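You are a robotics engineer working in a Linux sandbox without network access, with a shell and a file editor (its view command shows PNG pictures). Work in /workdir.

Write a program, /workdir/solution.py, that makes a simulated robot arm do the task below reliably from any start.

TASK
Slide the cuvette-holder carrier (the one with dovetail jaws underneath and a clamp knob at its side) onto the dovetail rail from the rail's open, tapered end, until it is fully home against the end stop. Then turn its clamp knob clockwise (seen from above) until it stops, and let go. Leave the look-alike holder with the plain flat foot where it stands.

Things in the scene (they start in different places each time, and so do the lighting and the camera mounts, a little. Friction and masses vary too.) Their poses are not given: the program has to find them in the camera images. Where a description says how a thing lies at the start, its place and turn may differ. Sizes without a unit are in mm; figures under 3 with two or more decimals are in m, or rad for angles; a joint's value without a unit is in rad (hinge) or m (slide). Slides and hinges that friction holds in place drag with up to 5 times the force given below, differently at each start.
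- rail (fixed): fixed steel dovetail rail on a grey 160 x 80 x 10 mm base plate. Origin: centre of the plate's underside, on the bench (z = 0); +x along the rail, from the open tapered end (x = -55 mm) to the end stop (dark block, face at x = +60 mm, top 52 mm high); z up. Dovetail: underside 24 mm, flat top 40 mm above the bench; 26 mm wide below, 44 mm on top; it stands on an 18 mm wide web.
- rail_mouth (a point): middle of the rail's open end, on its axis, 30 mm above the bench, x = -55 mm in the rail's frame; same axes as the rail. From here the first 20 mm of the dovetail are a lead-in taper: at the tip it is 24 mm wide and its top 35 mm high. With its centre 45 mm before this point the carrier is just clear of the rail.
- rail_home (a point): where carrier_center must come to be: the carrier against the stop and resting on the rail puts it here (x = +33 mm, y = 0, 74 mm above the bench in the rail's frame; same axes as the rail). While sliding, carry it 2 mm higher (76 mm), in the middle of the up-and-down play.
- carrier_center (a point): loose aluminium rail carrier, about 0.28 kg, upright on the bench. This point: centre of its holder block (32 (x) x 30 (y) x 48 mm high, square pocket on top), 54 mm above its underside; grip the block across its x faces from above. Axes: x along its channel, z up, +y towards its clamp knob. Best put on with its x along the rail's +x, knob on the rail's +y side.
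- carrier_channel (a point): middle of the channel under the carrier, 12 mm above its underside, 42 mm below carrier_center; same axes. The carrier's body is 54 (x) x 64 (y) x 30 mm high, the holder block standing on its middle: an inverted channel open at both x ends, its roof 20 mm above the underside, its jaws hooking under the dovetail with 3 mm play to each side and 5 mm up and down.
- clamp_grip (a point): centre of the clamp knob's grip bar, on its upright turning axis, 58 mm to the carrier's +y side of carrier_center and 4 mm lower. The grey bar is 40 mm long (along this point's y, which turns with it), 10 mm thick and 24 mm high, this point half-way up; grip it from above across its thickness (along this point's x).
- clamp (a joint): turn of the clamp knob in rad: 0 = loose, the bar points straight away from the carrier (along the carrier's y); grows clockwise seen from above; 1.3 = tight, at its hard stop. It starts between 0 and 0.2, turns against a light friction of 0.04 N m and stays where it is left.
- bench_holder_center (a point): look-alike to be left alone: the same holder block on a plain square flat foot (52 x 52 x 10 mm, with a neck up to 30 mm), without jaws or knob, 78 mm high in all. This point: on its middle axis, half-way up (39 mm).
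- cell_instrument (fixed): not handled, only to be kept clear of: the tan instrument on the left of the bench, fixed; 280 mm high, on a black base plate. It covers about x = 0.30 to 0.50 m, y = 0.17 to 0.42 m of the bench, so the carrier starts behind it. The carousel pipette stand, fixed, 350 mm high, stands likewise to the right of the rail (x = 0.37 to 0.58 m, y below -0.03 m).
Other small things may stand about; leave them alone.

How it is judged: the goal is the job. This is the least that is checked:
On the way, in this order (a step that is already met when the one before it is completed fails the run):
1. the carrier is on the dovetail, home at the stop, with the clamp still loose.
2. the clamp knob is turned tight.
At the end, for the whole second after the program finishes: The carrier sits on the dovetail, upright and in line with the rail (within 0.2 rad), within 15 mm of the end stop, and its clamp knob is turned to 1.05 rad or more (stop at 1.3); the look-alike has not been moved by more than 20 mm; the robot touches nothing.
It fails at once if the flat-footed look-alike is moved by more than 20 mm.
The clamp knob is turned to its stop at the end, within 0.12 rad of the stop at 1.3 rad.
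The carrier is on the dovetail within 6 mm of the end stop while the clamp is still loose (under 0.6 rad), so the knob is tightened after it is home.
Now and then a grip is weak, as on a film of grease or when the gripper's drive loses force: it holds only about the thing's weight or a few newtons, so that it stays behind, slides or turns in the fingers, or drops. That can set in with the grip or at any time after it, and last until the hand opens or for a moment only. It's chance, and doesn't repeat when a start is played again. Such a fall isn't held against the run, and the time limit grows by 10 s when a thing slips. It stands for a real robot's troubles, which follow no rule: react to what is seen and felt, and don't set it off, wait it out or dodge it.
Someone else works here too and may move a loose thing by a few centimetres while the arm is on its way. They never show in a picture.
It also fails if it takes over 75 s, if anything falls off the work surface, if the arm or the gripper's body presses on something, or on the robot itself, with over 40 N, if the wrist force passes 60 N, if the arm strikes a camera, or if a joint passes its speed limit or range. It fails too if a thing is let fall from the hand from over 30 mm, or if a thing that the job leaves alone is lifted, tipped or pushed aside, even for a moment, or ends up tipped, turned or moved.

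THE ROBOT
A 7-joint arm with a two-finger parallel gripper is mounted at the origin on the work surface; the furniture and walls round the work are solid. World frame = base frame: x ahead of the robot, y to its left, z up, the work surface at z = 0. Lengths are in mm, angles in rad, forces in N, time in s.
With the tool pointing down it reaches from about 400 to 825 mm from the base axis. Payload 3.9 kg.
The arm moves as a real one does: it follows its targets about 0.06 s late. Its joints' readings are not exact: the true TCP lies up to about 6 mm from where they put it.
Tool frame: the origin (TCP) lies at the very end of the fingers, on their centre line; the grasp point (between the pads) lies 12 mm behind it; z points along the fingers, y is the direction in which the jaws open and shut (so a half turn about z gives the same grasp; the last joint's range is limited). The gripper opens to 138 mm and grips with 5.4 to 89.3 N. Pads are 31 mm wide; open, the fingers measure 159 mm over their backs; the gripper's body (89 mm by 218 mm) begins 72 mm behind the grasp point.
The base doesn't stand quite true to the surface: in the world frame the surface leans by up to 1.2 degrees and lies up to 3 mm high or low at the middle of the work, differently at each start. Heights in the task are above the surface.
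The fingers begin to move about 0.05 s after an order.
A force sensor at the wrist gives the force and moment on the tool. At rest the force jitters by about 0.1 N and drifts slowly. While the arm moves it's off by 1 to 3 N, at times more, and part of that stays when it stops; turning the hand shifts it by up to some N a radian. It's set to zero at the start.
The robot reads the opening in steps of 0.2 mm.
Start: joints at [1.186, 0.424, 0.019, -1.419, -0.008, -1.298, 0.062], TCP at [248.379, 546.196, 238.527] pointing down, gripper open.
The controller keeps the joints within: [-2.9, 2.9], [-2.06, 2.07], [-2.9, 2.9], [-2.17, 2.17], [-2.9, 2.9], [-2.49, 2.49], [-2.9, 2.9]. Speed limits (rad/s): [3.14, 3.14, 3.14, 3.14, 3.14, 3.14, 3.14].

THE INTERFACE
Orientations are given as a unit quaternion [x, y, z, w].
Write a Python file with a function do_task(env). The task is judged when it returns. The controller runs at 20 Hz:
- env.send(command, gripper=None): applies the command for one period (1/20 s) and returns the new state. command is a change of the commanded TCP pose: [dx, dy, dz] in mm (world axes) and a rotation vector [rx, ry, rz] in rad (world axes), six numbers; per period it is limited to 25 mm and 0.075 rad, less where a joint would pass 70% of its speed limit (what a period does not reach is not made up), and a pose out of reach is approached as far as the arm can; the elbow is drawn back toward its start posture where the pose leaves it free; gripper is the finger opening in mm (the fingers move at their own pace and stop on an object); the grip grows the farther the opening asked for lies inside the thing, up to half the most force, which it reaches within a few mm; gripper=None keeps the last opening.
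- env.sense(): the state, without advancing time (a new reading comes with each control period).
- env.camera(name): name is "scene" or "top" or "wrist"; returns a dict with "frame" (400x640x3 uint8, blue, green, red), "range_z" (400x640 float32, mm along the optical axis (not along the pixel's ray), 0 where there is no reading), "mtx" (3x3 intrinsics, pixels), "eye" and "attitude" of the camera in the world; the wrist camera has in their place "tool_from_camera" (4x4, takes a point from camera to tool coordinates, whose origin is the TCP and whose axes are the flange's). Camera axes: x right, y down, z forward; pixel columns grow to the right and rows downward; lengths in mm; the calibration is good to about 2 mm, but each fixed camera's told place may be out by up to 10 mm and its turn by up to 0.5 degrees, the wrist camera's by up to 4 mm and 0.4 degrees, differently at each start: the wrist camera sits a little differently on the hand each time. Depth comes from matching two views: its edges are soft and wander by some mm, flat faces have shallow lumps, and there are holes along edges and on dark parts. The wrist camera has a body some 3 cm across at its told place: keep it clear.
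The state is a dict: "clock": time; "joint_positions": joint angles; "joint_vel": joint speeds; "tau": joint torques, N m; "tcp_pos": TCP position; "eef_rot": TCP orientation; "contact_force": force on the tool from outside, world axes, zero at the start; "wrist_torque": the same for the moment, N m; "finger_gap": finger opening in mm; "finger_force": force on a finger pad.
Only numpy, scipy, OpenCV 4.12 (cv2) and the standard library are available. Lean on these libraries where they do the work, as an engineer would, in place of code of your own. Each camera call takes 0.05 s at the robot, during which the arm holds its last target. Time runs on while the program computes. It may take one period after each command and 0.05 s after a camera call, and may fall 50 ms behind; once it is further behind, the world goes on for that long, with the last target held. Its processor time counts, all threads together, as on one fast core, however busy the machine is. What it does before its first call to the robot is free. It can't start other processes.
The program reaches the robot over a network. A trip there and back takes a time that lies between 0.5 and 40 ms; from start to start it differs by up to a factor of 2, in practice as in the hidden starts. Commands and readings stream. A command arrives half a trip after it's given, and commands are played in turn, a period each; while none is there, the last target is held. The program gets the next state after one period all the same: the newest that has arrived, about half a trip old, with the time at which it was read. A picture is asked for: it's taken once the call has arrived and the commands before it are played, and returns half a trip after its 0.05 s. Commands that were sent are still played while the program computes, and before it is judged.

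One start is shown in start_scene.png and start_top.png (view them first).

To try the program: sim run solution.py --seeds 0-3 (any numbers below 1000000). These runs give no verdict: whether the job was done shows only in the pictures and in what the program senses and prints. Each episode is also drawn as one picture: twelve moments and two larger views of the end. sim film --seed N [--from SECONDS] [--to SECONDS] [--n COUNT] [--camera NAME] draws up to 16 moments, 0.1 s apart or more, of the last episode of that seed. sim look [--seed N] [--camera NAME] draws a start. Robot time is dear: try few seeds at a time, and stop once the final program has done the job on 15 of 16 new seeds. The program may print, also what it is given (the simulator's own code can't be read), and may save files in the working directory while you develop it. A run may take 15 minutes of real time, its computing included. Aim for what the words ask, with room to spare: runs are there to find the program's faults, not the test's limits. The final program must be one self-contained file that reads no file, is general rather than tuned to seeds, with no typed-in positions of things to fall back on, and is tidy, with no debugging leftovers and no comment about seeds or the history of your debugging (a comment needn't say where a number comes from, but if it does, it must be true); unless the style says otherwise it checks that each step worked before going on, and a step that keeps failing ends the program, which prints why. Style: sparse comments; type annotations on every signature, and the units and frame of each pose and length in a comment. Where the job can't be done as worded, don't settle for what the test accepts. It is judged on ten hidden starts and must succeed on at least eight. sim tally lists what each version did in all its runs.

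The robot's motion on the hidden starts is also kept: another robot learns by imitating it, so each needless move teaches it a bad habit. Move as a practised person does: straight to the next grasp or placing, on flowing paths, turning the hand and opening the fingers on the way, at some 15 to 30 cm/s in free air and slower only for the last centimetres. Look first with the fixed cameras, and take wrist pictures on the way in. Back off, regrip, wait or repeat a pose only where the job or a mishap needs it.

View /workdir/start_scene.png

View /workdir/start_top.png

```bash
cd /workdir; ls -la; sim --help; sim run --help; sim look --help; sim film --help; python -V; nproc
```

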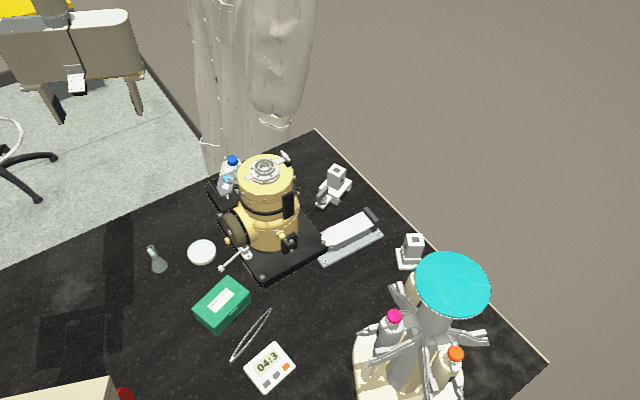

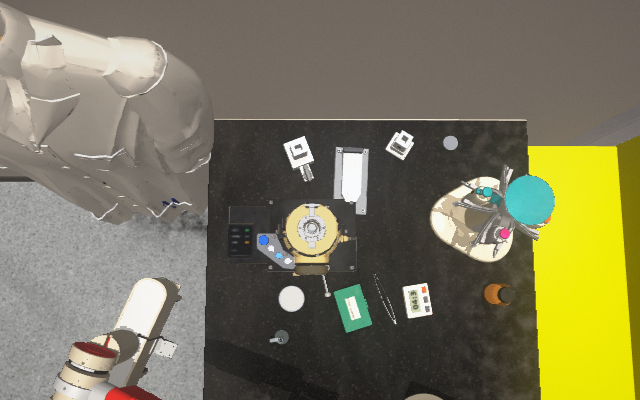

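```text
total 820
drwxr-xr-x  3 agent agent   4096 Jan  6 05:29 .
drwxr-xr-x 23 root  root    4096 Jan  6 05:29 ..
drwxr-xr-x  2 agent agent   4096 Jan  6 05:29 pics
-rw-r--r--  1 agent agent 430195 Jan  1  1970 start_scene.png
-rw-r--r--  1 agent agent 390910 Jan  1  1970 start_top.png
usage: sim [-h] {run,look,film,tally} ...

positional arguments:
  {run,look,film,tally}

options:
  -h, --help            show this help message and exit
usage: sim run [-h] [--seeds SEEDS] [--film] program

positional arguments:
  program

options:
  -h, --help     show this help message and exit
  --seeds SEEDS
  --film
usage: sim look [-h] [--seed SEED] [--camera CAMERA]

options:
  -h, --help       show this help message and exit
  --seed SEED
  --camera CAMERA
usage: sim film [-h] [--seed SEED] [--from START] [--to STOP] [--n N]
                [--camera CAMERA]

options:
  -h, --help       show this help message and exit
  --seed SEED
  --from START
  --to STOP
  --n N
  --camera CAMERA
Python 3.13.15
4
```

```bash
cd /workdir; mkdir -p dev data; cat > dev/dump.py <<'E'
import pickle, time, os
def do_task(env):
    s=env.sense()
    d={'s':s}
    for n in ('top','scene','wrist'):
        d[n]=env.camera(n)
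    i=0
    while os.path.exists(f'/workdir/data/start{i}.pkl'): i+=1
    pickle.dump(d,open(f'/workdir/data/start{i}.pkl','wb'))
    print(i,s)
    for n in ('top','scene','wrist'):
        print(n,{k:v for k,v in d[n].items() if k not in('frame','range_z')})
E
time sim run dev/dump.py --seeds 0-3; ls data pics
```

```text
seed 0: ran (1.49 s)
  peaks (forces smoothed over 0.04 s; joint_speed as a share of its limit): {'wrist_N': 0.03, 'joint_speed': 0.0}
  printed:
    3 {'clock': 0.0, 'joint_positions': array([ 1.1895046 ,  0.42431736,  0.02615687, -1.4197501 , -0.00526668,
           -1.29402325,  0.06392518]), 'joint_vel': array([-3.65152348e-03, -2.15514957e-03, -3.24411566e-03,  1.42344779e-03,
            1.98597961e-03,  5.64084069e-03,  2.22774712e-05]), 'tau': array([-1.30982682e-01, -4.27101924e+01, -1.05126911e+00,  1.93040892e+01,
           -9.41652049e-01, -1.21410706e-01,  3.14835220e-02]), 'tcp_pos': array([242.53832177, 550.4363399 , 238.06131522]), 'eef_rot': array([ 8.38962290e-01,  5.44179059e-01, -2.38077205e-04, -3.37211700e-03]), 'contact_force': array([0., 0., 0.]), 'wrist_torque': array([-0.00295233, -0.00190967, -0.00444077]), 'finger_force': 0.0, 'finger_gap': 137.53199999999998}
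    top {'mtx': array([[595.64015878,   0.        , 316.37376737],
           [  0.        , 595.64015878, 193.50326935],
           [  0.        ,   0.        ,   1.        ]]), 'eye': array([ 363.67024203,  261.63826731, 1380.61868953]), 'attitude': array([-0.70523749,  0.70582536, -0.0437494 ,  0.05036501])}
    scene {'mtx': array([[445.44973873,   0.        , 314.93730797],
           [  0.        , 445.44973873, 199.64017759],
           [  0.        ,   0.        ,   1.        ]]), 'eye': array([ 191.69131569, -295.6970239 ,  807.0133847 ]), 'attitude': array([ 0.89878749, -0.2677109 ,  0.08271404, -0.33715029])}
    wrist {'mtx': array([[406.40103816,   0.        , 314.42971791],
           [  0.        , 406.40103816, 201.93397307],
           [  0.        ,   0.        ,   1.        ]]), 'tool_from_camera': array([[-1.17749773e-03, -9.64415806e-01, -2.64387531e-01,
             7.94810977e+01],
           [ 9.99999177e-01, -1.27048960e-03,  1.80732741e-04,
            -9.80745146e+00],
           [-5.10203119e-04, -2.64387100e-01,  9.64416508e-01,
            -1.78888033e+02],
           [ 0.00000000e+00,  0.00000000e+00,  0.00000000e+00,
             1.00000000e+00]])}
seed 1: ran (1.48 s)
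  peaks (forces smoothed over 0.04 s; joint_speed as a share of its limit): {'wrist_N': 1.36, 'joint_speed': 0.02}
  printed:
    2 {'clock': 0.0, 'joint_positions': array([ 1.19007923,  0.43382365,  0.02597118, -1.42040843, -0.0036463 ,
           -1.29518849,  0.05847717]), 'joint_vel': array([ 0.00370263, -0.01662038,  0.00231103,  0.01012245,  0.00842483,
            0.0164751 ,  0.00815024]), 'tau': array([-7.16331023e-01, -2.82975036e+01, -1.83804934e+00,  2.00286653e+01,
           -8.53437279e-01, -2.43406610e-02,  3.06455572e-02]), 'tcp_pos': array([241.56071272, 550.05007023, 232.03978956]), 'eef_rot': array([ 8.37486031e-01,  5.46432630e-01, -5.29569248e-03, -6.95665509e-04]), 'contact_force': array([0., 0., 0.]), 'wrist_torque': array([ 0.0043822 , -0.01002626,  0.00296637]), 'finger_force': 0.0, 'finger_gap': 137.53199999999998}
    top {'mtx': array([[595.64015878,   0.        , 316.37376737],
           [  0.        , 595.64015878, 193.50326935],
           [  0.        ,   0.        ,   1.        ]]), 'eye': array([ 380.72989509,  269.32740758, 1372.56730484]), 'attitude': array([-0.69965179,  0.71297433, -0.03428964,  0.03129216])}
    scene {'mtx': array([[445.44973873,   0.        , 314.93730797],
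           [  0.        , 445.44973873, 199.64017759],
           [  0.        ,   0.        ,   1.        ]]), 'eye': array([ 222.75963398, -266.2379355 ,  814.75518725]), 'attitude': array([ 0.90121745, -0.26530938,  0.08846862, -0.33104583])}
    wrist {'mtx': array([[406.40103816,   0.        , 314.42971791],
           [  0.        , 406.40103816, 201.93397307],
           [  0.        ,   0.        ,   1.        ]]), 'tool_from_camera': array([[-1.17749773e-03, -9.64415806e-01, -2.64387531e-01,
             7.94810425e+01],
           [ 9.99999177e-01, -1.27048960e-03,  1.80732741e-04,
            -9.80669124e+00],
           [-5.10203119e-04, -2.64387100e-01,  9.64416508e-01,
            -1.78889340e+02],
           [ 0.00000000e+00,  0.00000000e+00,  0.00000000e+00,
             1.00000000e+00]])}
seed 2: ran (1.49 s)
  peaks (forces smoothed over 0.04 s; joint_speed as a share of its limit): {'wrist_N': 0.94, 'joint_speed': 0.01}
  printed:
    1 {'clock': 0.0, 'joint_positions': array([ 1.18569647,  0.4338459 ,  0.02620454, -1.42015455, -0.00512437,
           -1.29407063,  0.05786266]), 'joint_vel': array([ 0.00185525, -0.00704482,  0.00069489,  0.00477177, -0.00278947,
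            0.0072986 , -0.00141844]), 'tau': array([-3.89202586e-02, -2.87505660e+01, -1.16423431e+00,  1.98853201e+01,
           -9.74928317e-01, -9.09526400e-02,  2.66742973e-03]), 'tcp_pos': array([244.49753317, 549.36130705, 232.16914881]), 'eef_rot': array([ 8.38350552e-01,  5.45113782e-01, -4.35717271e-03, -5.76754638e-04]), 'contact_force': array([0., 0., 0.]), 'wrist_torque': array([ 0.00110364,  0.00575777, -0.0031359 ]), 'finger_force': 0.0, 'finger_gap': 137.53199999999998}
    top {'mtx': array([[595.64015878,   0.        , 316.37376737],
           [  0.        , 595.64015878, 193.50326935],
           [  0.        ,   0.        ,   1.        ]]), 'eye': array([ 342.86387489,  238.92273981, 1402.07955305]), 'attitude': array([-0.69434419,  0.71640804, -0.04076575,  0.05462433])}
    scene {'mtx': array([[445.44973873,   0.        , 314.93730797],
           [  0.        , 445.44973873, 199.64017759],
           [  0.        ,   0.        ,   1.        ]]), 'eye': array([ 182.60843706, -294.99946698,  805.56022509]), 'attitude': array([ 0.90141162, -0.25738509,  0.09373134, -0.33529753])}
    wrist {'mtx': array([[406.40103816,   0.        , 314.42971791],
           [  0.        , 406.40103816, 201.93397307],
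           [  0.        ,   0.        ,   1.        ]]), 'tool_from_camera': array([[-1.17749773e-03, -9.64415806e-01, -2.64387531e-01,
             7.94801128e+01],
           [ 9.99999177e-01, -1.27048960e-03,  1.80732741e-04,
            -9.80880840e+00],
           [-5.10203119e-04, -2.64387100e-01,  9.64416508e-01,
            -1.78889427e+02],
           [ 0.00000000e+00,  0.00000000e+00,  0.00000000e+00,
             1.00000000e+00]])}
seed 3: ran (1.49 s)
  peaks (forces smoothed over 0.04 s; joint_speed as a share of its limit): {'wrist_N': 0.38, 'joint_speed': 0.0}
  printed:
    0 {'clock': 0.0, 'joint_positions': array([ 1.18074963,  0.42437042,  0.02598033, -1.4197663 , -0.00516501,
           -1.29395058,  0.06590054]), 'joint_vel': array([ 0.00074125,  0.00113606, -0.00041173, -0.00032404,  0.00021742,
           -0.00223131, -0.00027439]), 'tau': array([ 2.39113578e-01, -4.27874010e+01, -7.72896809e-01,  1.92547145e+01,
           -8.06004190e-01, -1.32344457e-01,  3.76284027e-02]), 'tcp_pos': array([247.40646995, 548.26999023, 238.02554186]), 'eef_rot': array([ 8.41920663e-01,  5.39590669e-01, -2.33641258e-04, -3.38405742e-03]), 'contact_force': array([0., 0., 0.]), 'wrist_torque': array([-0.00291654, -0.00405452, -0.00620007]), 'finger_force': 0.0, 'finger_gap': 137.53199999999998}
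    top {'mtx': array([[595.64015878,   0.        , 316.37376737],
           [  0.        , 595.64015878, 193.50326935],
           [  0.        ,   0.        ,   1.        ]]), 'eye': array([ 334.89611942,  250.18085357, 1391.60572726]), 'attitude': array([-0.70095565,  0.70993004, -0.04574506,  0.05067453])}
    scene {'mtx': array([[445.44973873,   0.        , 314.93730797],
           [  0.        , 445.44973873, 199.64017759],
           [  0.        ,   0.        ,   1.        ]]), 'eye': array([ 180.17681939, -275.85937565,  807.37321747]), 'attitude': array([ 0.90652926, -0.23189932,  0.10478937, -0.33681833])}
    wrist {'mtx': array([[406.40103816,   0.        , 314.42971791],
           [  0.        , 406.40103816, 201.93397307],
           [  0.        ,   0.        ,   1.        ]]), 'tool_from_camera': array([[-1.17749773e-03, -9.64415806e-01, -2.64387531e-01,
             7.94805551e+01],
           [ 9.99999177e-01, -1.27048960e-03,  1.80732741e-04,
            -9.80804318e+00],
           [-5.10203119e-04, -2.64387100e-01,  9.64416508e-01,
            -1.78889034e+02],
           [ 0.00000000e+00,  0.00000000e+00,  0.00000000e+00,
             1.00000000e+00]])}
4 run
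data:
start0.pkl
start1.pkl
start2.pkl
start3.pkl

pics:

real	0m5.154s
user	0m0.022s
sys	0m0.004s
```

```bash
cd /workdir; cat > dev/util.py <<'E'
import numpy as np, cv2, pickle
from scipy.spatial.transform import Rotation as R
def cloud(c,s=None):
    z=c['range_z'];K=c['mtx']
    v,u=np.mgrid[:400,:640]
    P=np.stack([(u-K[0,2])/K[0,0]*z,(v-K[1,2])/K[1,1]*z,z],-1)
    if 'eye' in c: return P@R.from_quat(c['attitude']).as_matrix().T+c['eye']
    T=c['tool_from_camera'];P=P@T[:3,:3].T+T[:3,3]
    return P@R.from_quat(s['eef_rot']).as_matrix().T+s['tcp_pos']
def hcol(h,lo,hi,valid):
    im=cv2.applyColorMap(np.clip((h-lo)/(hi-lo)*255,0,255).astype(np.uint8),cv2.COLORMAP_TURBO);im[~valid]=0;return im
E
cat > dev/v1.py <<'E'
from util import *
rows=[]
for i in range(4):
    d=pickle.load(open(f'data/start{i}.pkl','rb'))
    c=d['top'];P=cloud(c)
    f=lambda a:cv2.resize(a[100:240,240:460],None,fx=3.5,fy=3.5,interpolation=cv2.INTER_NEAREST)
    rows.append(np.hstack([f(c['frame']),f(hcol(P[...,2],-20,100,c['range_z']>0))]))
cv2.imwrite('pics/a.png',np.vstack(rows))
rows=[]
for i in range(4):
    d=pickle.load(open(f'data/start{i}.pkl','rb'))
    c=d['scene'];P=cloud(c)
    f=lambda a:cv2.resize(a[140:300,260:480],None,fx=3,fy=3,interpolation=cv2.INTER_NEAREST)
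    rows.append(np.hstack([f(c['frame']),f(hcol(P[...,2],-20,100,c['range_z']>0))]))
cv2.imwrite('pics/b.png',np.vstack(rows))
c=d['top'];P=cloud(c);w=d['wrist'];W=cloud(w,d['s'])
cv2.imwrite('pics/c.png',np.vstack([np.hstack([c['frame'],hcol(P[...,2],-50,500,c['range_z']>0)]),np.hstack([w['frame'],hcol(W[...,2],-50,500,w['range_z']>0)])]))
E
python dev/v1.py
```

View /workdir/pics/a.png

View /workdir/pics/b.png

View /workdir/pics/c.png

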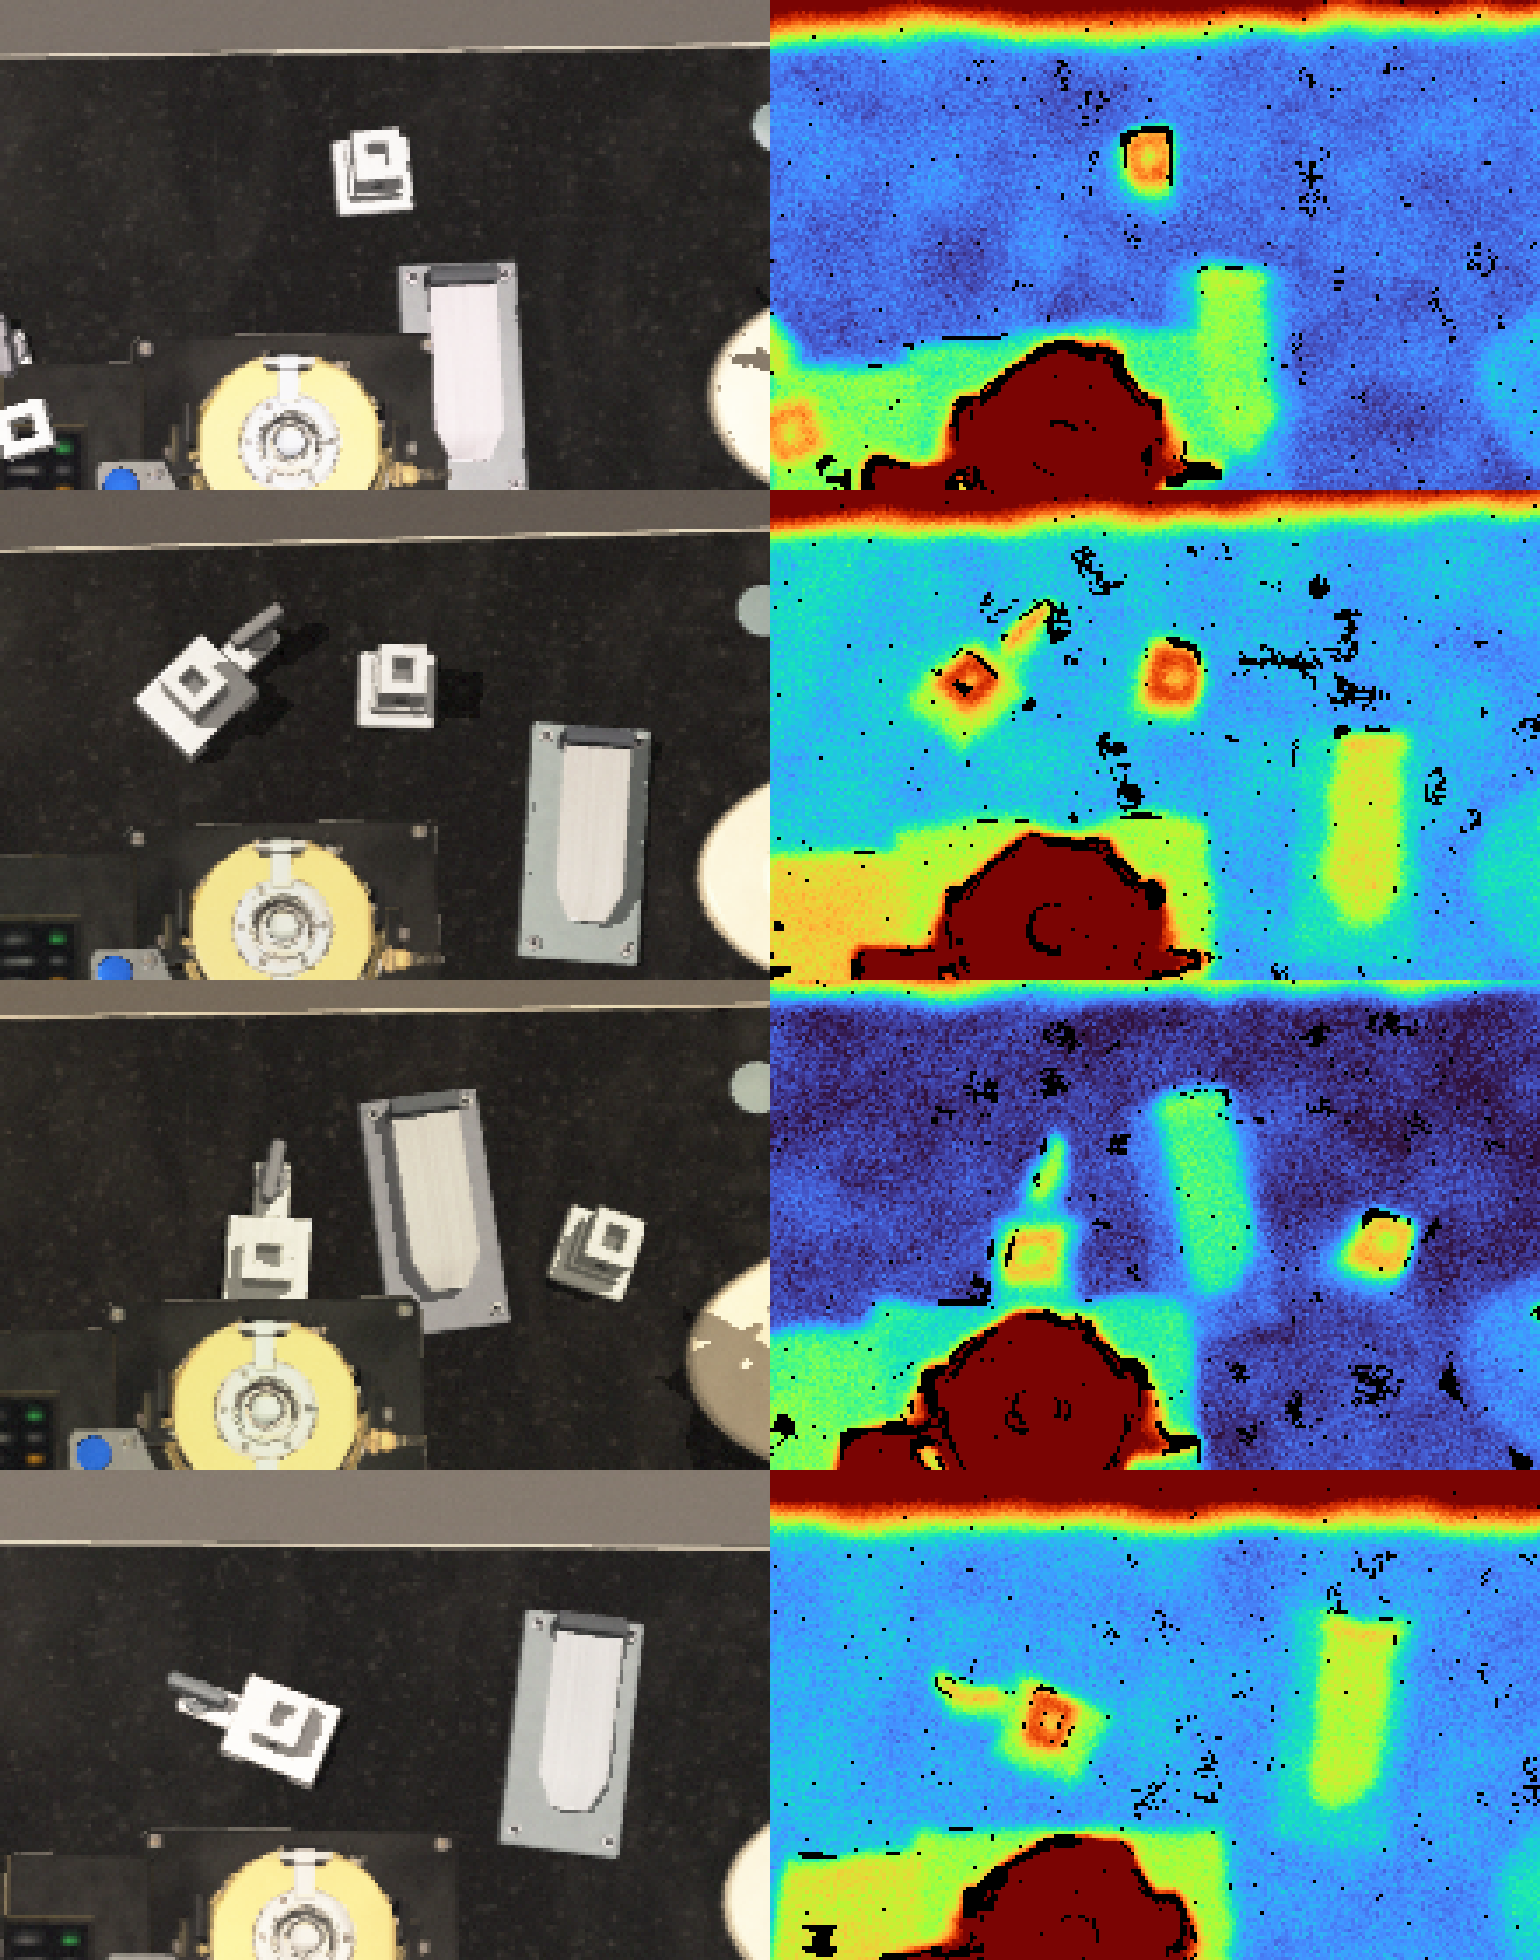

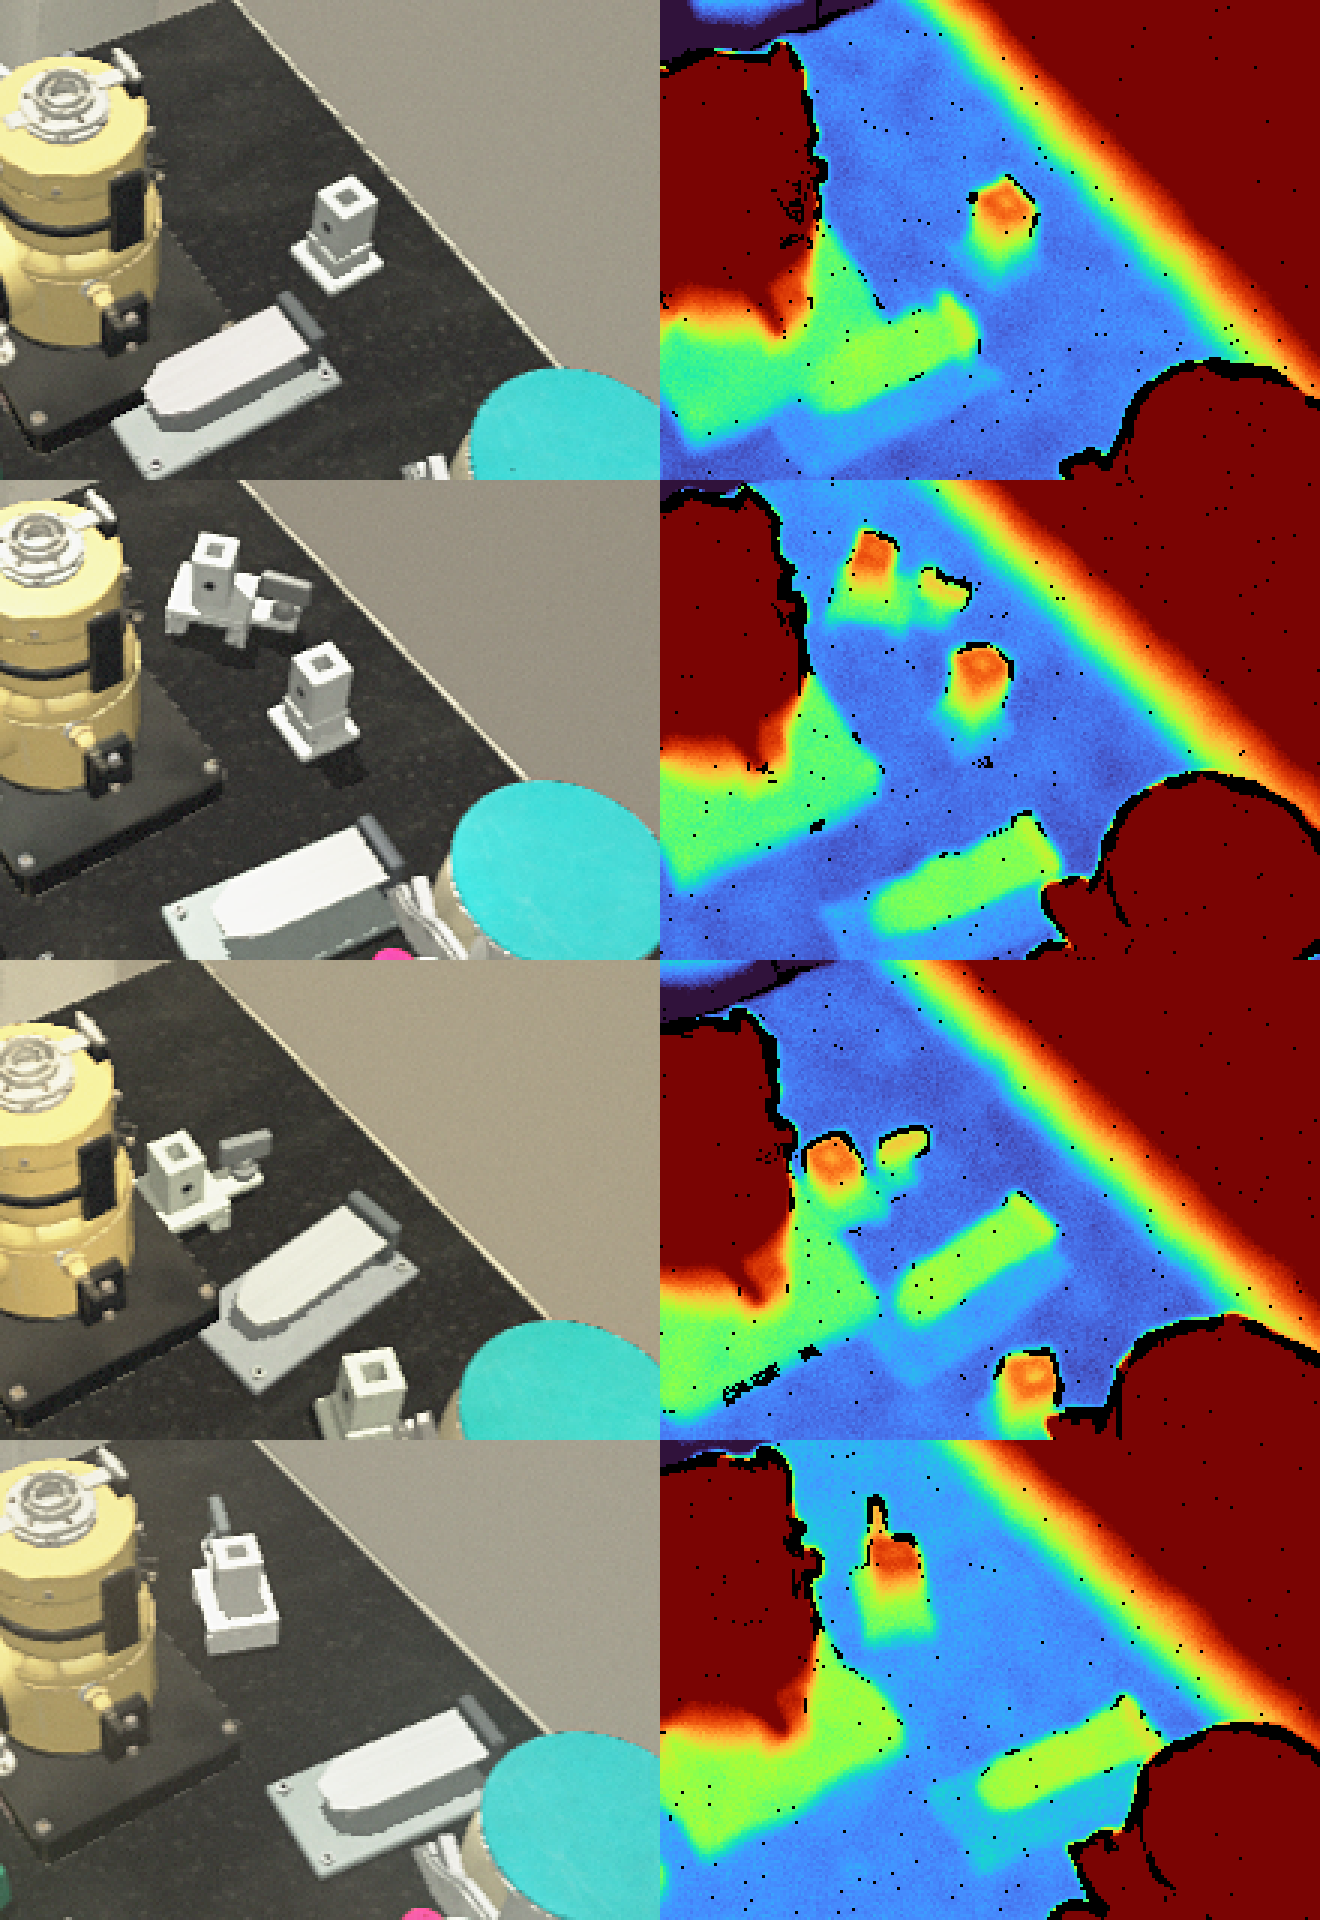

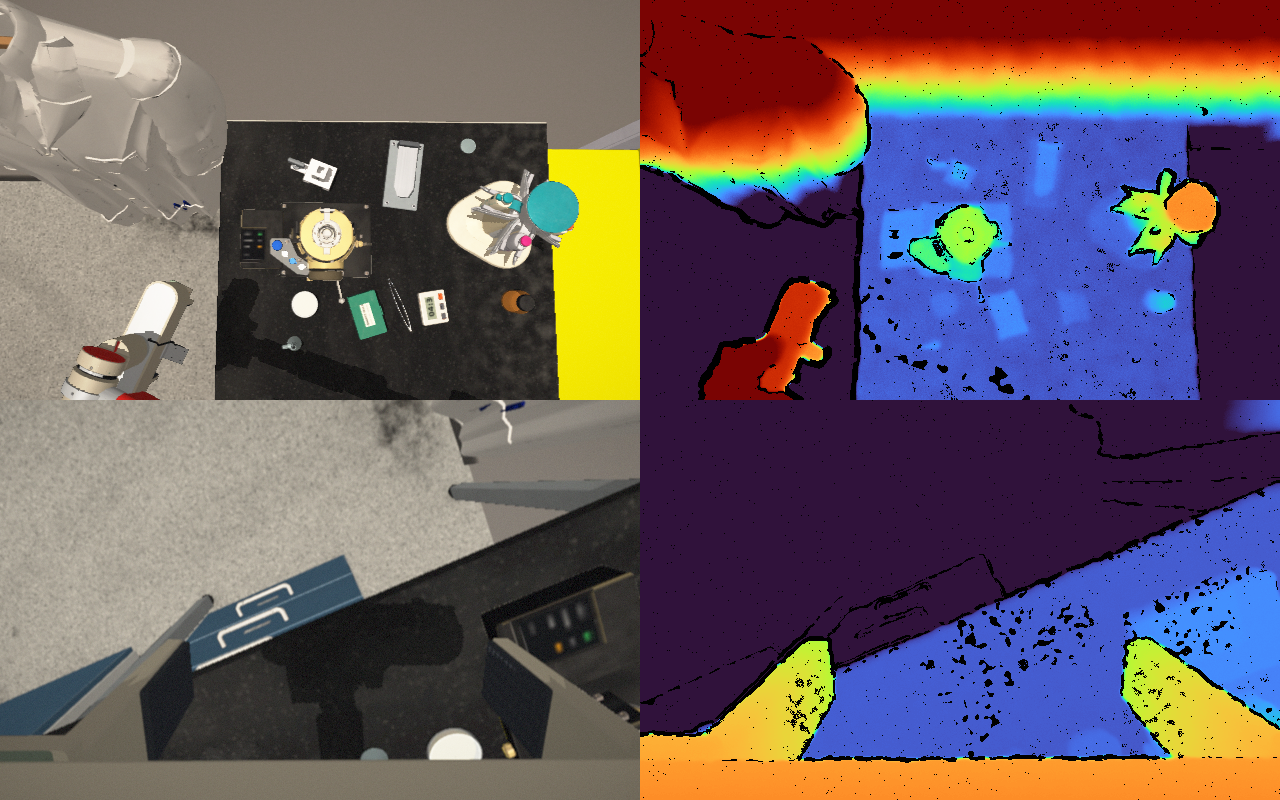

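```bash
cd /workdir; cat > dev/v2.py <<'E'
from util import *
import sys
rows=[]
def ortho(cs):
    H=np.full((300,400),-99.,np.float32);C=np.zeros((300,400,3),np.uint8)
    for c in cs:
        P=cloud(c);m=(c['range_z']>0)&(P[...,2]<450);p=P[m];col=c['frame'][m]
        o=np.argsort(p[:,2]);p=p[o];col=col[o]
        r=((800-p[:,0])/2).astype(int);q=((600-p[:,1])/2).astype(int)
        k=(r>=0)&(r<300)&(q>=0)&(q<400);r,q,p,col=r[k],q[k],p[k],col[k]
        k=p[:,2]>H[r,q];H[r[k],q[k]]=p[k,2];C[r[k],q[k]]=col[k]
    return H,C
for i in range(4):
    d=pickle.load(open(f'data/start{i}.pkl','rb'))
    H,C=ortho([d['top'],d['scene']])
    ims=[]
    for im in (C,hcol(H,-20,320,H>-99)):
        im=cv2.resize(im,None,fx=2,fy=2,interpolation=cv2.INTER_NEAREST)
        for x in range(200,800,100): cv2.line(im,(0,800-x),(800,800-x),(0,255,0),1);cv2.putText(im,str(x),(0,800-x),0,.4,(255,255,255))
        for y in range(-100,600,100): cv2.line(im,(600-y,0),(600-y,600),(0,255,0),1);cv2.putText(im,str(y),(600-y,12),0,.4,(255,255,255))
        ims.append(im)
    rows.append(np.hstack(ims))
cv2.imwrite('pics/a.png',np.vstack(rows[:3]))
E
python dev/v2.py; sim look --seed 3 --camera top; sim look --seed 4; ls -la . pics
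```

View /workdir/pics/a.png

```text
picture: /workdir/pics/look_1.png
picture: /workdir/pics/look_2.png
.:
total 828
drwxr-xr-x  5 agent agent   4096 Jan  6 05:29 .
drwxr-xr-x 23 root  root    4096 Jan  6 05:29 ..
drwxr-xr-x  2 agent agent   4096 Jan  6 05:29 data
drwxr-xr-x  2 agent agent   4096 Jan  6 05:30 dev
drwxr-xr-x  2 agent agent   4096 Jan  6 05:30 pics
-rw-r--r--  1 agent agent 430195 Jan  1  1970 start_scene.png
-rw-r--r--  1 agent agent 390910 Jan  1  1970 start_top.png

pics:
total 7396
drwxr-xr-x 2 agent agent    4096 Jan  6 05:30 .
drwxr-xr-x 5 agent agent    4096 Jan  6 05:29 ..
-rw-r--r-- 1 agent agent 3514260 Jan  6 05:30 a.png
-rw-r--r-- 1 agent agent 1979997 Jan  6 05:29 b.png
-rw-r--r-- 1 agent agent 1232987 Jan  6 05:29 c.png
-rw-r--r-- 1 agent agent  399990 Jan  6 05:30 look_1.png
-rw-r--r-- 1 agent agent  426499 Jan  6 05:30 look_2.png
```

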